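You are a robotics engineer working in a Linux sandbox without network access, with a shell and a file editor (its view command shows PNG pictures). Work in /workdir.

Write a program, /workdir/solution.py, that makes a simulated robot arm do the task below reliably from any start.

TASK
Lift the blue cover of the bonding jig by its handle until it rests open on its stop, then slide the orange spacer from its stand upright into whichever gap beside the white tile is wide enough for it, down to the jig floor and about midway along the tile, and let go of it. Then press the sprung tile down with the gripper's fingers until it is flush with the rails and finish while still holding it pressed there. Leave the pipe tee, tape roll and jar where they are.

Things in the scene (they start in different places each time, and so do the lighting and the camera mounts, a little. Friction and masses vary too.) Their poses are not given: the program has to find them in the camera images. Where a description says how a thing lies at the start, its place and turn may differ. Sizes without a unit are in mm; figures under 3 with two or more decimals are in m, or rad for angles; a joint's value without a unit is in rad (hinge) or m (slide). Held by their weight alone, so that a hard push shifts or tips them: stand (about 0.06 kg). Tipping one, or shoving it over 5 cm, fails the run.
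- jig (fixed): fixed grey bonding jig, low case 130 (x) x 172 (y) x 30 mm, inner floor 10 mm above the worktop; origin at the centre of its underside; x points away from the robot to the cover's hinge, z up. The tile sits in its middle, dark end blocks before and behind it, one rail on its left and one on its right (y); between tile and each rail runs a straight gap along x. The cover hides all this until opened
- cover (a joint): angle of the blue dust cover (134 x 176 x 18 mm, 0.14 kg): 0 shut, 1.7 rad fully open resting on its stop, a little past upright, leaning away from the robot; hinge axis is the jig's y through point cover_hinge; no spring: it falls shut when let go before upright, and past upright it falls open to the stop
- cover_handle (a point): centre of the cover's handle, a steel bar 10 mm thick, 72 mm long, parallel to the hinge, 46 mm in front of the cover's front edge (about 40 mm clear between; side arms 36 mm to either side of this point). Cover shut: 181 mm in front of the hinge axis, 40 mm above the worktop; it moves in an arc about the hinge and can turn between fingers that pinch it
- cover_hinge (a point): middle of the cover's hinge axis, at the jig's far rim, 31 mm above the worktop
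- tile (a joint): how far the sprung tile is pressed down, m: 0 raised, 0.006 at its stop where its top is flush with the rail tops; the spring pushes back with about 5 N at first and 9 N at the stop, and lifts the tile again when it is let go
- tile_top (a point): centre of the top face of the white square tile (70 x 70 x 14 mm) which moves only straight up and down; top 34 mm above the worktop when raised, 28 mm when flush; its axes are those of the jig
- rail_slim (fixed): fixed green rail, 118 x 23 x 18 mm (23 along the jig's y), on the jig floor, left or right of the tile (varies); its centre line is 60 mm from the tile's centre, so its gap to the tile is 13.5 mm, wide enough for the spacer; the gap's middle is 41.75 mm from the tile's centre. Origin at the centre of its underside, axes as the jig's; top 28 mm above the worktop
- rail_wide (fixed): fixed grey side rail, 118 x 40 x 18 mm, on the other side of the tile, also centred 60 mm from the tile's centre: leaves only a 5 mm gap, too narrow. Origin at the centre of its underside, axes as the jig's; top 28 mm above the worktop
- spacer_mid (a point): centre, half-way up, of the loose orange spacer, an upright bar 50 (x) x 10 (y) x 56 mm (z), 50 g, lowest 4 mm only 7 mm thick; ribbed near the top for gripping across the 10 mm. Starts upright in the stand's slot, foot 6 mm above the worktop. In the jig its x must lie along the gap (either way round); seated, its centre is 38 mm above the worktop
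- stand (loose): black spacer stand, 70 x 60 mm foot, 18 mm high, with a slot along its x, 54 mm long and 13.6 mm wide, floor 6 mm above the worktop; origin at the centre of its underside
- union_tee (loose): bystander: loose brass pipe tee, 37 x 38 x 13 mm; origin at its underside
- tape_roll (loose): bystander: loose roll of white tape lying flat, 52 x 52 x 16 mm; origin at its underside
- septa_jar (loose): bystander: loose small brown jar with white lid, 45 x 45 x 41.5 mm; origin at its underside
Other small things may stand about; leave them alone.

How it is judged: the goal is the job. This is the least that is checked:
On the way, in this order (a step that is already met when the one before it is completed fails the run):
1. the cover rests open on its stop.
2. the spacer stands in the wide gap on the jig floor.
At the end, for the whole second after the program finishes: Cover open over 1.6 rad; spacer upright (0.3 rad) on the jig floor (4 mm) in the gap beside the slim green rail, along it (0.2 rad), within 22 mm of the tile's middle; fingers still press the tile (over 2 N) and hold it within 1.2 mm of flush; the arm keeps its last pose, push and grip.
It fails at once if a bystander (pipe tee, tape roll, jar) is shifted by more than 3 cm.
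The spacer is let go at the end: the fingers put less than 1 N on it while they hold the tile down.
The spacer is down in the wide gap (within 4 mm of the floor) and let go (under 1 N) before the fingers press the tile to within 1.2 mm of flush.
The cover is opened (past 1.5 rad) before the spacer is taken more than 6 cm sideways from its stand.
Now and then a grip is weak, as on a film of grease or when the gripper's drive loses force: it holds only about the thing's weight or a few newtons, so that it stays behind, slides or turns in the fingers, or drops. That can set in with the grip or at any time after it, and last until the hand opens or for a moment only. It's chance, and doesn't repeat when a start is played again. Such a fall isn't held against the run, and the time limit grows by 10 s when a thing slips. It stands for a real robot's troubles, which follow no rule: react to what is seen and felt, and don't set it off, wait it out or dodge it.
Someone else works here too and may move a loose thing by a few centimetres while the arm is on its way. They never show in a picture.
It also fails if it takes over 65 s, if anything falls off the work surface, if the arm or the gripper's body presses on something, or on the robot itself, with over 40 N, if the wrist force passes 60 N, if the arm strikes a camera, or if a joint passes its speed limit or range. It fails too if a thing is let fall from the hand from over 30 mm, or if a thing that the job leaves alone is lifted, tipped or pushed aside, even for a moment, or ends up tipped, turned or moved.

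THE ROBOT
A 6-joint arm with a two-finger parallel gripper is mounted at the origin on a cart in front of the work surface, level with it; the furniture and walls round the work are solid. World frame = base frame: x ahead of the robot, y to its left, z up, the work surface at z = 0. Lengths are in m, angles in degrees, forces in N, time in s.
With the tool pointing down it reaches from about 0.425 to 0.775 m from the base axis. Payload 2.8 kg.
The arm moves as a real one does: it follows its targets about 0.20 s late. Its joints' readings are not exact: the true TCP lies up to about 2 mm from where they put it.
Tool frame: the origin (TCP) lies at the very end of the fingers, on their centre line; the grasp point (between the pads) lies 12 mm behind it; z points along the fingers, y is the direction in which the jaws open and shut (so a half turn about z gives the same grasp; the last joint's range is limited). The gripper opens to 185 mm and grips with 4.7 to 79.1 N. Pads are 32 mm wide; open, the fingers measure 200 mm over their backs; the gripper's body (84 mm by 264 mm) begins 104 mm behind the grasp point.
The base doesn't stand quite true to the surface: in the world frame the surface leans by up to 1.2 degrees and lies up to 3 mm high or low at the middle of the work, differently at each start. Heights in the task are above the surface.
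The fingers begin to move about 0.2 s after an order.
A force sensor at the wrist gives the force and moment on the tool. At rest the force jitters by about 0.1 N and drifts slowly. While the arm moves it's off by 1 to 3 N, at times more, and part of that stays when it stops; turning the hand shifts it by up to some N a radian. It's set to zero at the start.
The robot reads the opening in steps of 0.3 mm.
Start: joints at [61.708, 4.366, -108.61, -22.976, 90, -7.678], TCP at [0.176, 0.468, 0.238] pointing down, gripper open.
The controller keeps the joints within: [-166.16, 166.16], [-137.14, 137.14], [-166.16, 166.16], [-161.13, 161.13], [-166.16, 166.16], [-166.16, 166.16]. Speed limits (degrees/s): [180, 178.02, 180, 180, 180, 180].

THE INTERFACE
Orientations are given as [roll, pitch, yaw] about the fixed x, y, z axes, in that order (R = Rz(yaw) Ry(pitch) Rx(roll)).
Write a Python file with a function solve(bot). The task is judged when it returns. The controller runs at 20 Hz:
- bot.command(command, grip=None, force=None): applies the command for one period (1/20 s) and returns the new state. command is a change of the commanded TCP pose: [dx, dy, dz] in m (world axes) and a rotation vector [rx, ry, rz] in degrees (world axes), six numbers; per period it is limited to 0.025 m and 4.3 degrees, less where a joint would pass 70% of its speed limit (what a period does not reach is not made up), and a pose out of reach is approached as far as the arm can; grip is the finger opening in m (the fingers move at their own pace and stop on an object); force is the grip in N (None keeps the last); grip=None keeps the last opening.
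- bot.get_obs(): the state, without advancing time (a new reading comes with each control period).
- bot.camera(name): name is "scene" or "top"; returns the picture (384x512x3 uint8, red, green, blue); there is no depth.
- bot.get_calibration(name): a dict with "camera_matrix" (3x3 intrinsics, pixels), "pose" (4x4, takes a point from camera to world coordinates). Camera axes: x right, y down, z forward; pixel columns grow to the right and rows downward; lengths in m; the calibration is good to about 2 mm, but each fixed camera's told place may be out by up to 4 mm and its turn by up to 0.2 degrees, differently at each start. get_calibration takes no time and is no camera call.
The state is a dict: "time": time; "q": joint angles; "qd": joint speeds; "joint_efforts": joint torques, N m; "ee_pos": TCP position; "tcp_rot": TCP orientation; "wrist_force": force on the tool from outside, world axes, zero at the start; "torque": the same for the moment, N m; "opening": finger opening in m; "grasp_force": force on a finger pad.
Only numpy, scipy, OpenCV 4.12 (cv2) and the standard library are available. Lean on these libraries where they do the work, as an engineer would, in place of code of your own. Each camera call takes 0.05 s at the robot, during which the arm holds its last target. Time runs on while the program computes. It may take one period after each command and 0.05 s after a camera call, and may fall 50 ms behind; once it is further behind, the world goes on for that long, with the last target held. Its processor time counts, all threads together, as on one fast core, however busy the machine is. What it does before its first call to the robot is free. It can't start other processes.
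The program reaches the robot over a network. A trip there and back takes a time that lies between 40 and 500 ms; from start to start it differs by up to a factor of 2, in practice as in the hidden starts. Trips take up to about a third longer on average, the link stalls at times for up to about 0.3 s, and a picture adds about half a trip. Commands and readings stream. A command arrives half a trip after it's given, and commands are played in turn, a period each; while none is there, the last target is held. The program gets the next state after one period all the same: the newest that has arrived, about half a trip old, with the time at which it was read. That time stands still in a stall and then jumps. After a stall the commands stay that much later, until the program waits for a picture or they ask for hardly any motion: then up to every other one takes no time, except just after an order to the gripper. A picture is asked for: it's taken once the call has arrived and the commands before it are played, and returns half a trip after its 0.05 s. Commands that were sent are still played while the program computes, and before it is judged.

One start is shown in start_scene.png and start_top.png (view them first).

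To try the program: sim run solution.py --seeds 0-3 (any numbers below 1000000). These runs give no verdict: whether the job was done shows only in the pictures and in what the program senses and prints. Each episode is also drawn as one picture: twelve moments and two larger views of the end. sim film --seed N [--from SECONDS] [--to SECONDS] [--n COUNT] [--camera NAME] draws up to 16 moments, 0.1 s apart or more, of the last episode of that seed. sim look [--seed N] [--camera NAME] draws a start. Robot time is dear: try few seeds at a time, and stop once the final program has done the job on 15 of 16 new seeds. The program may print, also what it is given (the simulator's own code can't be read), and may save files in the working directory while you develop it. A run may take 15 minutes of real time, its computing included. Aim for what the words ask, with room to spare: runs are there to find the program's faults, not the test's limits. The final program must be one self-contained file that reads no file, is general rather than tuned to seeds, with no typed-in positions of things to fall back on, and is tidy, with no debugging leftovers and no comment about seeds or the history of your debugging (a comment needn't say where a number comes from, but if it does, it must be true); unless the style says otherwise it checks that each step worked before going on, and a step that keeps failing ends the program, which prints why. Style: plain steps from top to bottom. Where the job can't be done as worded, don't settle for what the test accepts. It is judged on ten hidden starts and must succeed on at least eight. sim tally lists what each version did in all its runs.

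View /workdir/start_scene.png

View /workdir/start_top.png

```bash
cd /workdir; ls -la; sim --help; sim run --help; sim look --help; sim film --help; nproc; python -V
```

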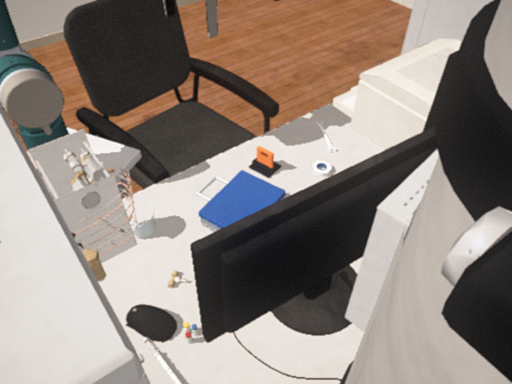

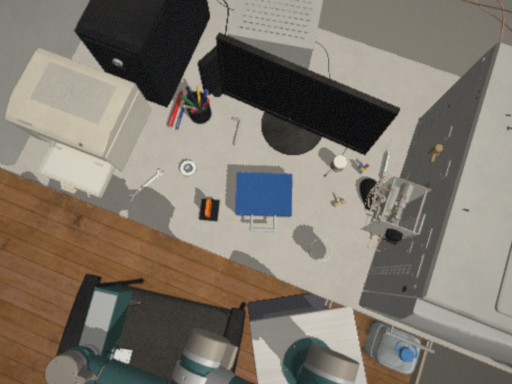

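```text
total 628
drwxr-xr-x  3 agent agent   4096 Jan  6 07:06 .
drwxr-xr-x 23 root  root    4096 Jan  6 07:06 ..
drwxr-xr-x  2 agent agent   4096 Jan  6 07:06 pics
-rw-r--r--  1 agent agent 317183 Jan  1  1970 start_scene.png
-rw-r--r--  1 agent agent 307585 Jan  1  1970 start_top.png
usage: sim [-h] {run,look,film,tally} ...

positional arguments:
  {run,look,film,tally}

options:
  -h, --help            show this help message and exit
usage: sim run [-h] [--seeds SEEDS] [--film] program

positional arguments:
  program

options:
  -h, --help     show this help message and exit
  --seeds SEEDS
  --film
usage: sim look [-h] [--seed SEED] [--camera CAMERA]

options:
  -h, --help       show this help message and exit
  --seed SEED
  --camera CAMERA
usage: sim film [-h] [--seed SEED] [--from START] [--to STOP] [--n N]
                [--camera CAMERA]

options:
  -h, --help       show this help message and exit
  --seed SEED
  --from START
  --to STOP
  --n N
  --camera CAMERA
4
Python 3.13.15
```

```bash
cd /workdir; for s in 0 1 2 3 4 5; do sim look --seed $s --camera top; sim look --seed $s --camera scene; done; ls pics
```

```text
picture: /workdir/pics/look_1.png
picture: /workdir/pics/look_2.png
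picture: /workdir/pics/look_3.png
picture: /workdir/pics/look_4.png
picture: /workdir/pics/look_5.png
picture: /workdir/pics/look_6.png
picture: /workdir/pics/look_7.png
picture: /workdir/pics/look_8.png
picture: /workdir/pics/look_9.png
picture: /workdir/pics/look_10.png
picture: /workdir/pics/look_11.png
picture: /workdir/pics/look_12.png
look_1.png
look_10.png
look_11.png
look_12.png
look_2.png
look_3.png
look_4.png
look_5.png
look_6.png
look_7.png
look_8.png
look_9.png
```

```bash
cd /workdir; python -c "
import cv2,numpy as np
I=[cv2.imread(f'pics/look_{i}.png') for i in range(1,13)]
print(I[0].shape)
cv2.imwrite('m.png',np.vstack([np.hstack(I[i*4:i*4+4]) for i in range(3)]))
"
```

View /workdir/m.png

```text
(384, 512, 3)
```

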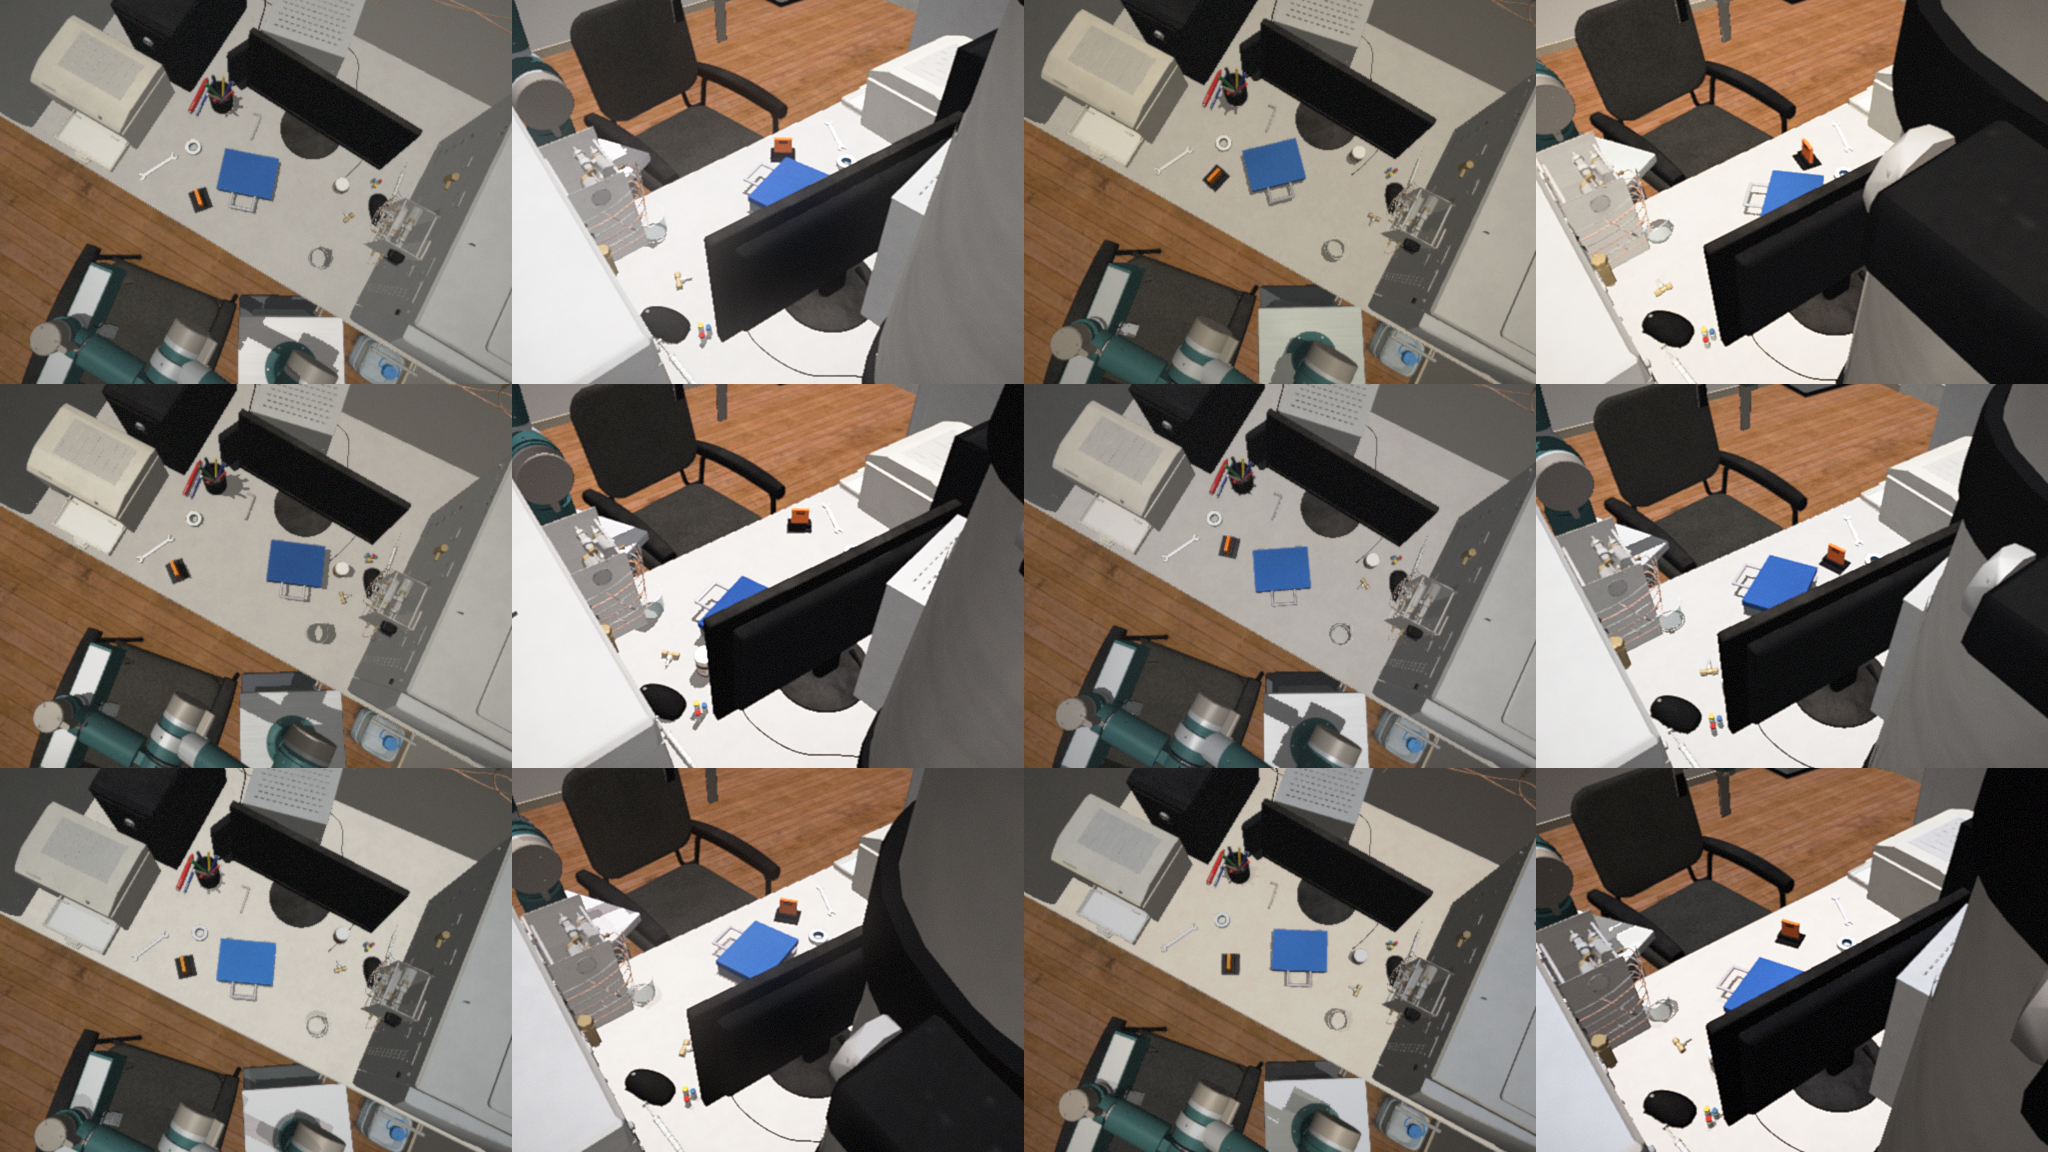

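```bash
cd /workdir; mkdir -p d; cat > probe.py <<'E'
import numpy as np, cv2, pickle, time, os
def solve(bot):
    np.set_printoptions(precision=4,suppress=True)
    o=bot.get_obs(); print(o)
    D={}
    for n in ('top','scene'):
        c=bot.get_calibration(n); print(n,c)
        D[n]=(c,[bot.camera(n) for _ in range(2)])
        print(bot.get_obs()['time'])
    k=len(os.listdir('d'))
    pickle.dump(D,open(f'd/start{k}.pkl','wb'))
    for i in range(25):
        o=bot.command([0,0,0.005 if i<8 else 0,0,0,0],grip=0.04 if i==0 else None); print(i,o['time'],o['ee_pos'],o['opening'],o['wrist_force'])
E
sim run probe.py --seeds 0-1; ls d pics
```

```text
seed 0: ran (3.47 s)
  peaks (forces smoothed over 0.04 s; joint_speed as a share of its limit): {'wrist_N': 1.16, 'joint_speed': 0.11}
  printed:
    {'time': 0.0, 'q': array([  61.7066,    4.397 , -108.6569,  -22.9451,   90.0004,   -7.6805]), 'qd': array([ 0.0866, -0.0464, -0.1856, -0.0735, -0.1629, -0.0045]), 'joint_efforts': array([ -0.0401, -27.9218,  18.0229,  -5.4202,  -0.0192,   0.014 ]), 'ee_pos': array([0.1758, 0.4676, 0.2377]), 'tcp_rot': array([-179.985 ,    0.1079,   69.3871]), 'wrist_force': array([0., 0., 0.]), 'torque': array([-0.0001, -0.0008,  0.0005]), 'grasp_force': 0.0, 'opening': 0.184704}
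    top {'camera_matrix': array([[420.3443,   0.    , 254.7403],
           [  0.    , 420.3443, 180.8531],
           [  0.    ,   0.    ,   1.    ]]), 'pose': array([[ 0.004 , -0.9803,  0.1974,  0.3051],
           [-1.    , -0.0022,  0.0091,  0.0994],
           [-0.0085, -0.1974, -0.9803,  1.3474],
           [ 0.    ,  0.    ,  0.    ,  1.    ]])}
    0.3833
    scene {'camera_matrix': array([[434.7357,   0.    , 250.8149],
           [  0.    , 434.7357, 192.3322],
           [  0.    ,   0.    ,   1.    ]]), 'pose': array([[ 0.9209,  0.2605, -0.2899,  0.8409],
           [ 0.3894, -0.6458,  0.6567, -0.6047],
           [-0.0162, -0.7177, -0.6962,  0.7905],
           [ 0.    ,  0.    ,  0.    ,  1.    ]])}
    0.8083
    0 0.8583 [0.1758 0.4676 0.2377] 0.184704 [-0.0175 -0.1536  0.0277]
    1 0.9083 [0.1758 0.4675 0.2377] 0.184704 [ 0.0472 -0.0387 -0.0075]
    2 0.9583 [0.1758 0.4676 0.2377] 0.184704 [-0.0883  0.0181  0.1586]
    3 1.0083 [0.1758 0.4676 0.2378] 0.184704 [ 0.201   0.2923 -0.3234]
    4 1.0583 [0.1755 0.467  0.2382] 0.184704 [-0.1429  0.0726 -1.0705]
    5 1.1083 [0.1752 0.4664 0.24  ] 0.184704 [-0.0723 -0.0615 -1.5218]
    6 1.1583 [0.1753 0.4666 0.2437] 0.181584 [ 0.041  -0.0864 -0.9335]
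    7 1.2083 [0.1756 0.4672 0.2486] 0.174408 [ 0.3862  0.5423 -0.5563]
    8 1.2583 [0.1759 0.4677 0.2538] 0.16567199999999999 [-0.2171  0.1491  0.0477]
    9 1.3083 [0.176  0.4679 0.2589] 0.15662399999999999 [-0.786   0.3411 -0.2019]
    10 1.3583 [0.176  0.468  0.2638] 0.147264 [-0.1302  0.7861 -0.5986]
    11 1.4083 [0.1761 0.4681 0.2686] 0.137904 [-0.0879  0.5241 -0.0202]
    12 1.4583 [0.1763 0.4685 0.2727] 0.128544 [ 0.0149 -0.0692  0.3874]
    13 1.5083 [0.1764 0.4686 0.2755] 0.119184 [0.2947 0.316  0.5909]
    14 1.5583 [0.1763 0.4685 0.2769] 0.109824 [-0.3008  0.1458  0.4236]
    15 1.6083 [0.1762 0.4682 0.2774] 0.100464 [-0.0099  0.3157  0.2048]
    16 1.6583 [0.176  0.468  0.2775] 0.090792 [ 0.1623  0.0838 -0.0416]
    17 1.7083 [0.1759 0.4678 0.2775] 0.081432 [ 0.0602  0.1487 -0.1567]
    18 1.7583 [0.1759 0.4678 0.2777] 0.072072 [ 0.0673  0.0392 -0.3053]
    19 1.8083 [0.1759 0.4678 0.2778] 0.062712 [ 0.0659  0.2127 -0.2825]
    20 1.8583 [0.1759 0.4678 0.2779] 0.053352 [ 0.0145 -0.0972 -0.2568]
    21 1.9083 [0.176  0.4679 0.278 ] 0.04524 [ 0.0948  0.0607 -0.2427]
    22 1.9583 [0.176  0.4679 0.2781] 0.041808 [ 0.1173  0.0552 -0.2602]
    23 2.0083 [0.176  0.4679 0.2781] 0.04056 [ 0.1432  0.1648 -0.2   ]
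    24 2.0583 [0.176  0.4679 0.2781] 0.040248 [ 0.1061  0.2497 -0.2409]
seed 1: ran (3.24 s)
  peaks (forces smoothed over 0.04 s; joint_speed as a share of its limit): {'wrist_N': 0.92, 'joint_speed': 0.11}
  printed:
    {'time': 0.0, 'q': array([  61.7086,    4.3977, -108.6585,  -22.9465,   90.0011,   -7.677 ]), 'qd': array([-0.0409,  0.0262, -0.1503, -0.0167,  0.1891,  0.1432]), 'joint_efforts': array([ -0.3139, -27.3743,  23.8563,  -5.4434,   0.0041,   0.0326]), 'ee_pos': array([0.1758, 0.4676, 0.2377]), 'tcp_rot': array([-179.9843,    0.1085,   69.3856]), 'wrist_force': array([0., 0., 0.]), 'torque': array([0.0088, 0.0058, 0.0033]), 'grasp_force': 0.0, 'opening': 0.184704}
    top {'camera_matrix': array([[420.3443,   0.    , 254.7403],
           [  0.    , 420.3443, 180.8531],
           [  0.    ,   0.    ,   1.    ]]), 'pose': array([[-0.019 , -0.9874,  0.1571,  0.3291],
           [-0.9998,  0.0178, -0.0091,  0.1045],
           [ 0.0062, -0.1573, -0.9875,  1.3454],
           [ 0.    ,  0.    ,  0.    ,  1.    ]])}
    0.2917
    scene {'camera_matrix': array([[434.7357,   0.    , 250.8149],
           [  0.    , 434.7357, 192.3322],
           [  0.    ,   0.    ,   1.    ]]), 'pose': array([[ 0.9264,  0.2562, -0.2761,  0.8692],
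           [ 0.3763, -0.66  ,  0.6502, -0.5772],
           [-0.0157, -0.7063, -0.7078,  0.7958],
           [ 0.    ,  0.    ,  0.    ,  1.    ]])}
    0.6167
    0 0.6667 [0.176  0.4679 0.2382] 0.184704 [-0.1063  0.1139  0.0727]
    1 0.7167 [0.1759 0.4679 0.2382] 0.184704 [-0.0365  0.0175  0.0994]
    2 0.7667 [0.176  0.4679 0.2382] 0.184704 [-0.0373 -0.0688 -0.943 ]
    3 0.8167 [0.1761 0.4681 0.2392] 0.184704 [-0.0473  0.471  -0.756 ]
    4 0.8667 [0.176  0.4679 0.241 ] 0.184704 [-0.0953  0.0835 -1.1318]
    5 0.9167 [0.176  0.4679 0.2442] 0.183144 [-0.2508  0.1034 -0.9029]
    6 0.9667 [0.1761 0.4681 0.2485] 0.176904 [ 0.3594  0.2286 -0.5337]
    7 1.0167 [0.1762 0.4684 0.2533] 0.168792 [ 0.112  -0.2668  0.1477]
    8 1.0667 [0.1763 0.4685 0.2582] 0.159744 [-0.4152 -0.0149 -0.0507]
    9 1.1167 [0.1764 0.4686 0.2631] 0.150384 [-0.2558 -0.0654 -0.2879]
    10 1.1667 [0.1764 0.4687 0.268 ] 0.141024 [-0.5933 -0.2293 -0.4644]
    11 1.2167 [0.1766 0.469  0.2725] 0.131664 [-0.0049  0.1239  0.7345]
    12 1.2667 [0.1767 0.4692 0.2757] 0.122304 [0.1823 0.2687 1.1406]
    13 1.3167 [0.1766 0.469  0.2773] 0.112944 [0.039  0.0655 0.9631]
    14 1.3667 [0.1764 0.4686 0.2778] 0.103584 [0.055  0.0564 0.544 ]
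    15 1.4167 [0.1762 0.4683 0.2779] 0.093912 [ 0.1675 -0.0198  0.0113]
    16 1.4667 [0.1761 0.4681 0.2778] 0.084552 [ 0.1198  0.1688 -0.1644]
    17 1.5167 [0.176  0.468  0.2779] 0.075192 [-0.055   0.0246 -0.0068]
    18 1.5667 [0.176  0.4679 0.2779] 0.065832 [ 0.0701  0.043  -0.1321]
    19 1.6167 [0.176  0.4679 0.278 ] 0.056472 [0.0942 0.2419 0.074 ]
    20 1.6667 [0.176  0.4679 0.2781] 0.047112 [0.0911 0.1131 0.0221]
    21 1.7167 [0.176  0.4679 0.2781] 0.042432 [0.0974 0.0723 0.0228]
    22 1.7667 [0.176  0.468  0.2782] 0.040872 [0.1467 0.0894 0.0015]
    23 1.8167 [0.176  0.468  0.2781] 0.040248 [ 0.0485  0.0221 -0.0762]
    24 1.8667 [0.176  0.468  0.2782] 0.040248 [-0.102   0.2103  0.1935]
seed 0 drawn, picture: /workdir/pics/film_2_0.png
seed 1 drawn, picture: /workdir/pics/film_2_1.png
2 run
d:
start0.pkl
start1.pkl

pics:
film_2_0.png
film_2_1.png
look_1.png
look_10.png
look_11.png
look_12.png
look_2.png
look_3.png
look_4.png
look_5.png
look_6.png
look_7.png
look_8.png
look_9.png
```

```bash
cd /workdir; cat > v.py <<'E'
import cv2,numpy as np,pickle
def ortho(img,c,z,x0,x1,y0,y1,res=0.0005):
    xs=np.arange(x1,x0,-res); ys=np.arange(y1,y0,-res)
    Y,X=np.meshgrid(ys,xs)
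    P=np.stack([X,Y,np.full_like(X,z)],-1)
    T=c['pose'];K=c['camera_matrix']
    q=(P-T[:3,3])@T[:3,:3]@K.T
    return cv2.remap(img,(q[...,0]/q[...,2]).astype('f4'),(q[...,1]/q[...,2]).astype('f4'),cv2.INTER_CUBIC)
if __name__=='__main__':
  out=[]
  for k in (0,1):
    D=pickle.load(open(f'd/start{k}.pkl','rb'))
    c,I=D['top']
    print(np.std(I[0].astype(float)-I[1]))
    out.append(ortho(I[0],c,0.04,0.35,0.8,-0.15,0.35)[...,::-1])
  cv2.imwrite('m.png',np.hstack(out))
E
python v.py
```

View /workdir/m.png

View /workdir/pics/film_2_0.png

```text
2.6691009425545267
2.669915858577021
```

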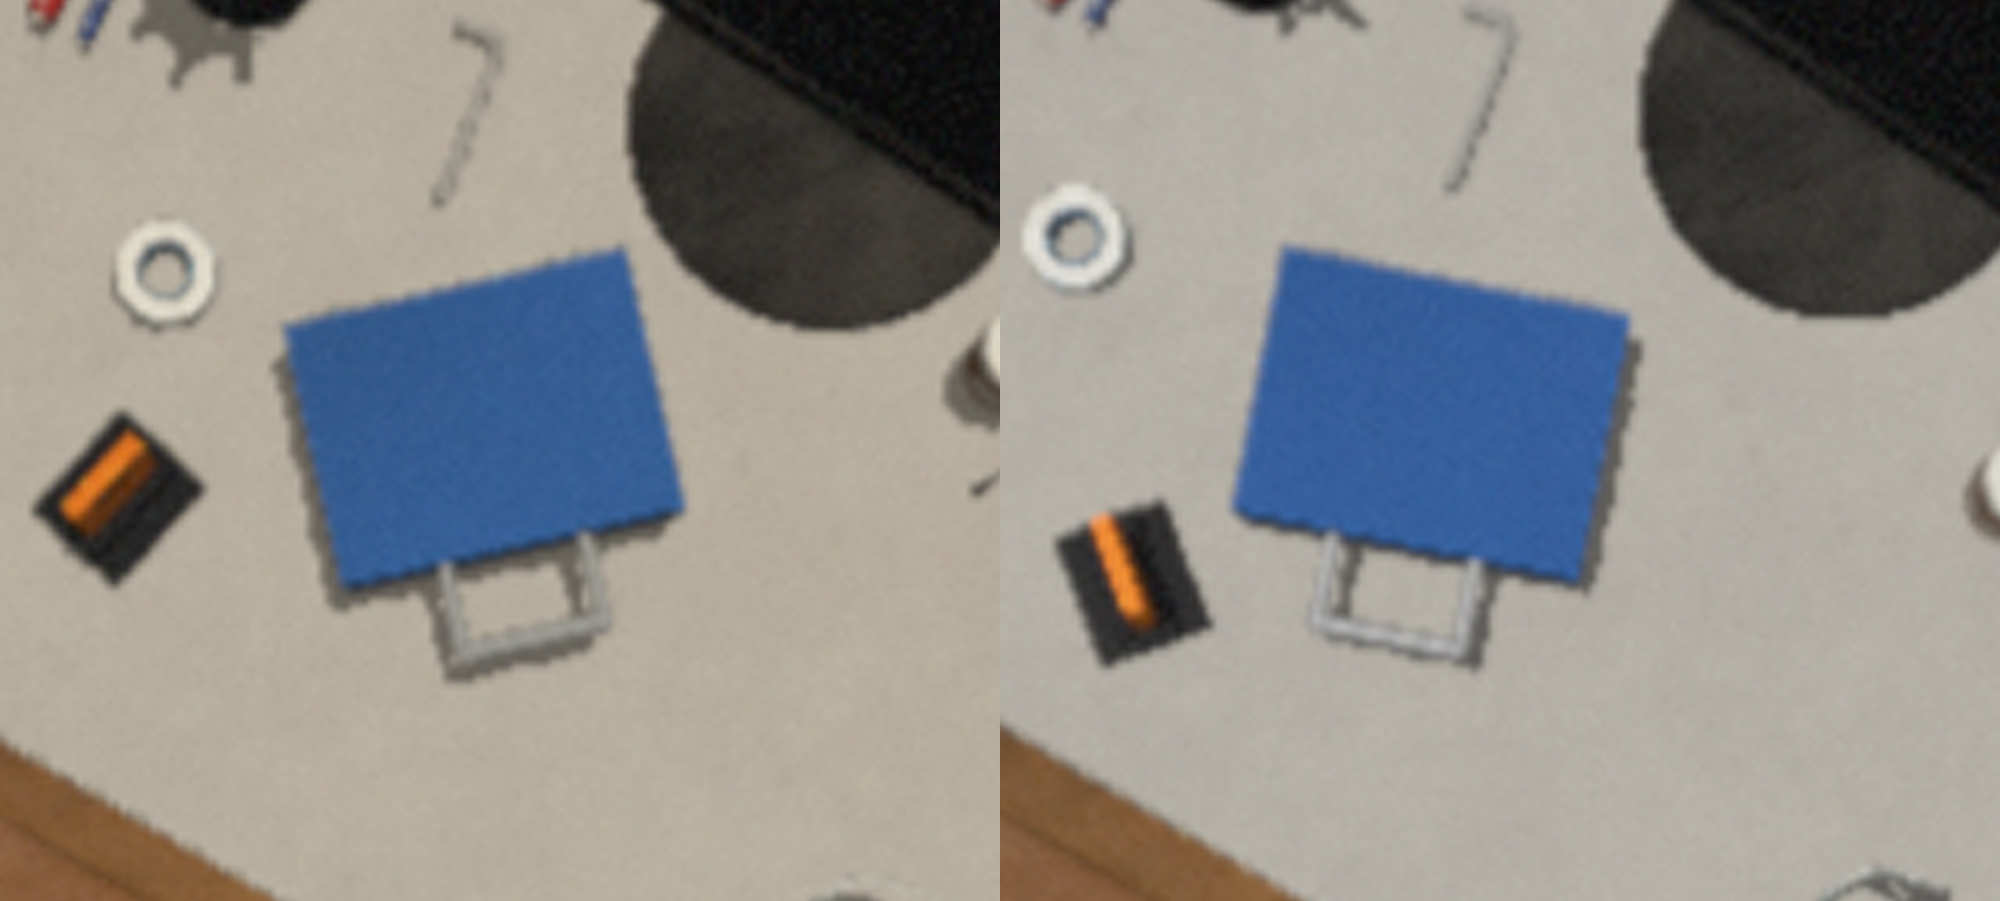

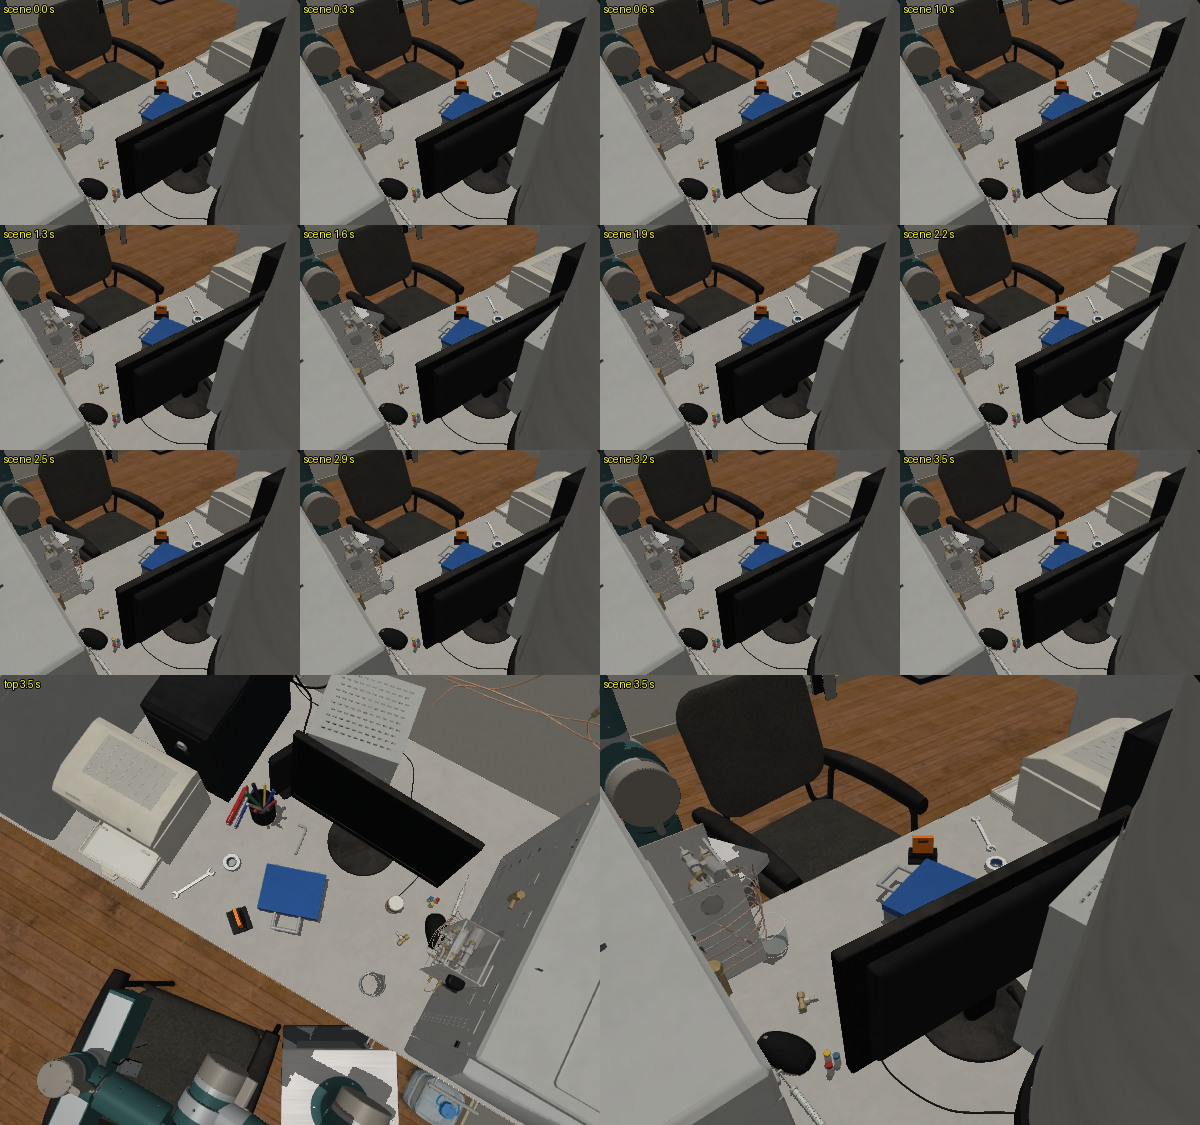

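```bash
cd /workdir; for s in $(seq 6 29); do sim look --seed $s --camera top >/dev/null; done; python -c "
import cv2,numpy as np
I=[cv2.resize(cv2.imread(f'pics/look_{i}.png')[90:290,130:400],None,fx=1.25,fy=1.25) for i in range(14,38)] if 0 else None
import glob,re
F=sorted(glob.glob('pics/look_*.png'),key=lambda f:int(re.findall(r'\d+',f)[0]))[12:]
print(F)
I=[cv2.resize(cv2.imread(f)[90:290,130:400],None,fx=1.25,fy=1.25) for f in F]
cv2.imwrite('m.png',np.vstack([np.hstack(I[i*6:i*6+6]) for i in range(4)]))
import pickle
D=pickle.load(open('d/start1.pkl','rb'))
print(D['top'][0]['pose'])
cv2.imwrite('m2.png',cv2.resize(np.hstack([D['top'][1][0],D['scene'][1][0]])[...,::-1],None,fx=2,fy=2))
"
```

View /workdir/m.png

View /workdir/m2.png

```text
['pics/look_13.png', 'pics/look_14.png', 'pics/look_15.png', 'pics/look_16.png', 'pics/look_17.png', 'pics/look_18.png', 'pics/look_19.png', 'pics/look_20.png', 'pics/look_21.png', 'pics/look_22.png', 'pics/look_23.png', 'pics/look_24.png', 'pics/look_25.png', 'pics/look_26.png', 'pics/look_27.png', 'pics/look_28.png', 'pics/look_29.png', 'pics/look_30.png', 'pics/look_31.png', 'pics/look_32.png', 'pics/look_33.png', 'pics/look_34.png', 'pics/look_35.png', 'pics/look_36.png']
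[[ 0.00398821 -0.98031615  0.19739385  0.30510637]
 [-0.99995617 -0.00223756  0.0090911   0.09942865]
 [-0.00847047 -0.19742146 -0.98028211  1.34738894]
 [ 0.          0.          0.          1.        ]]
```

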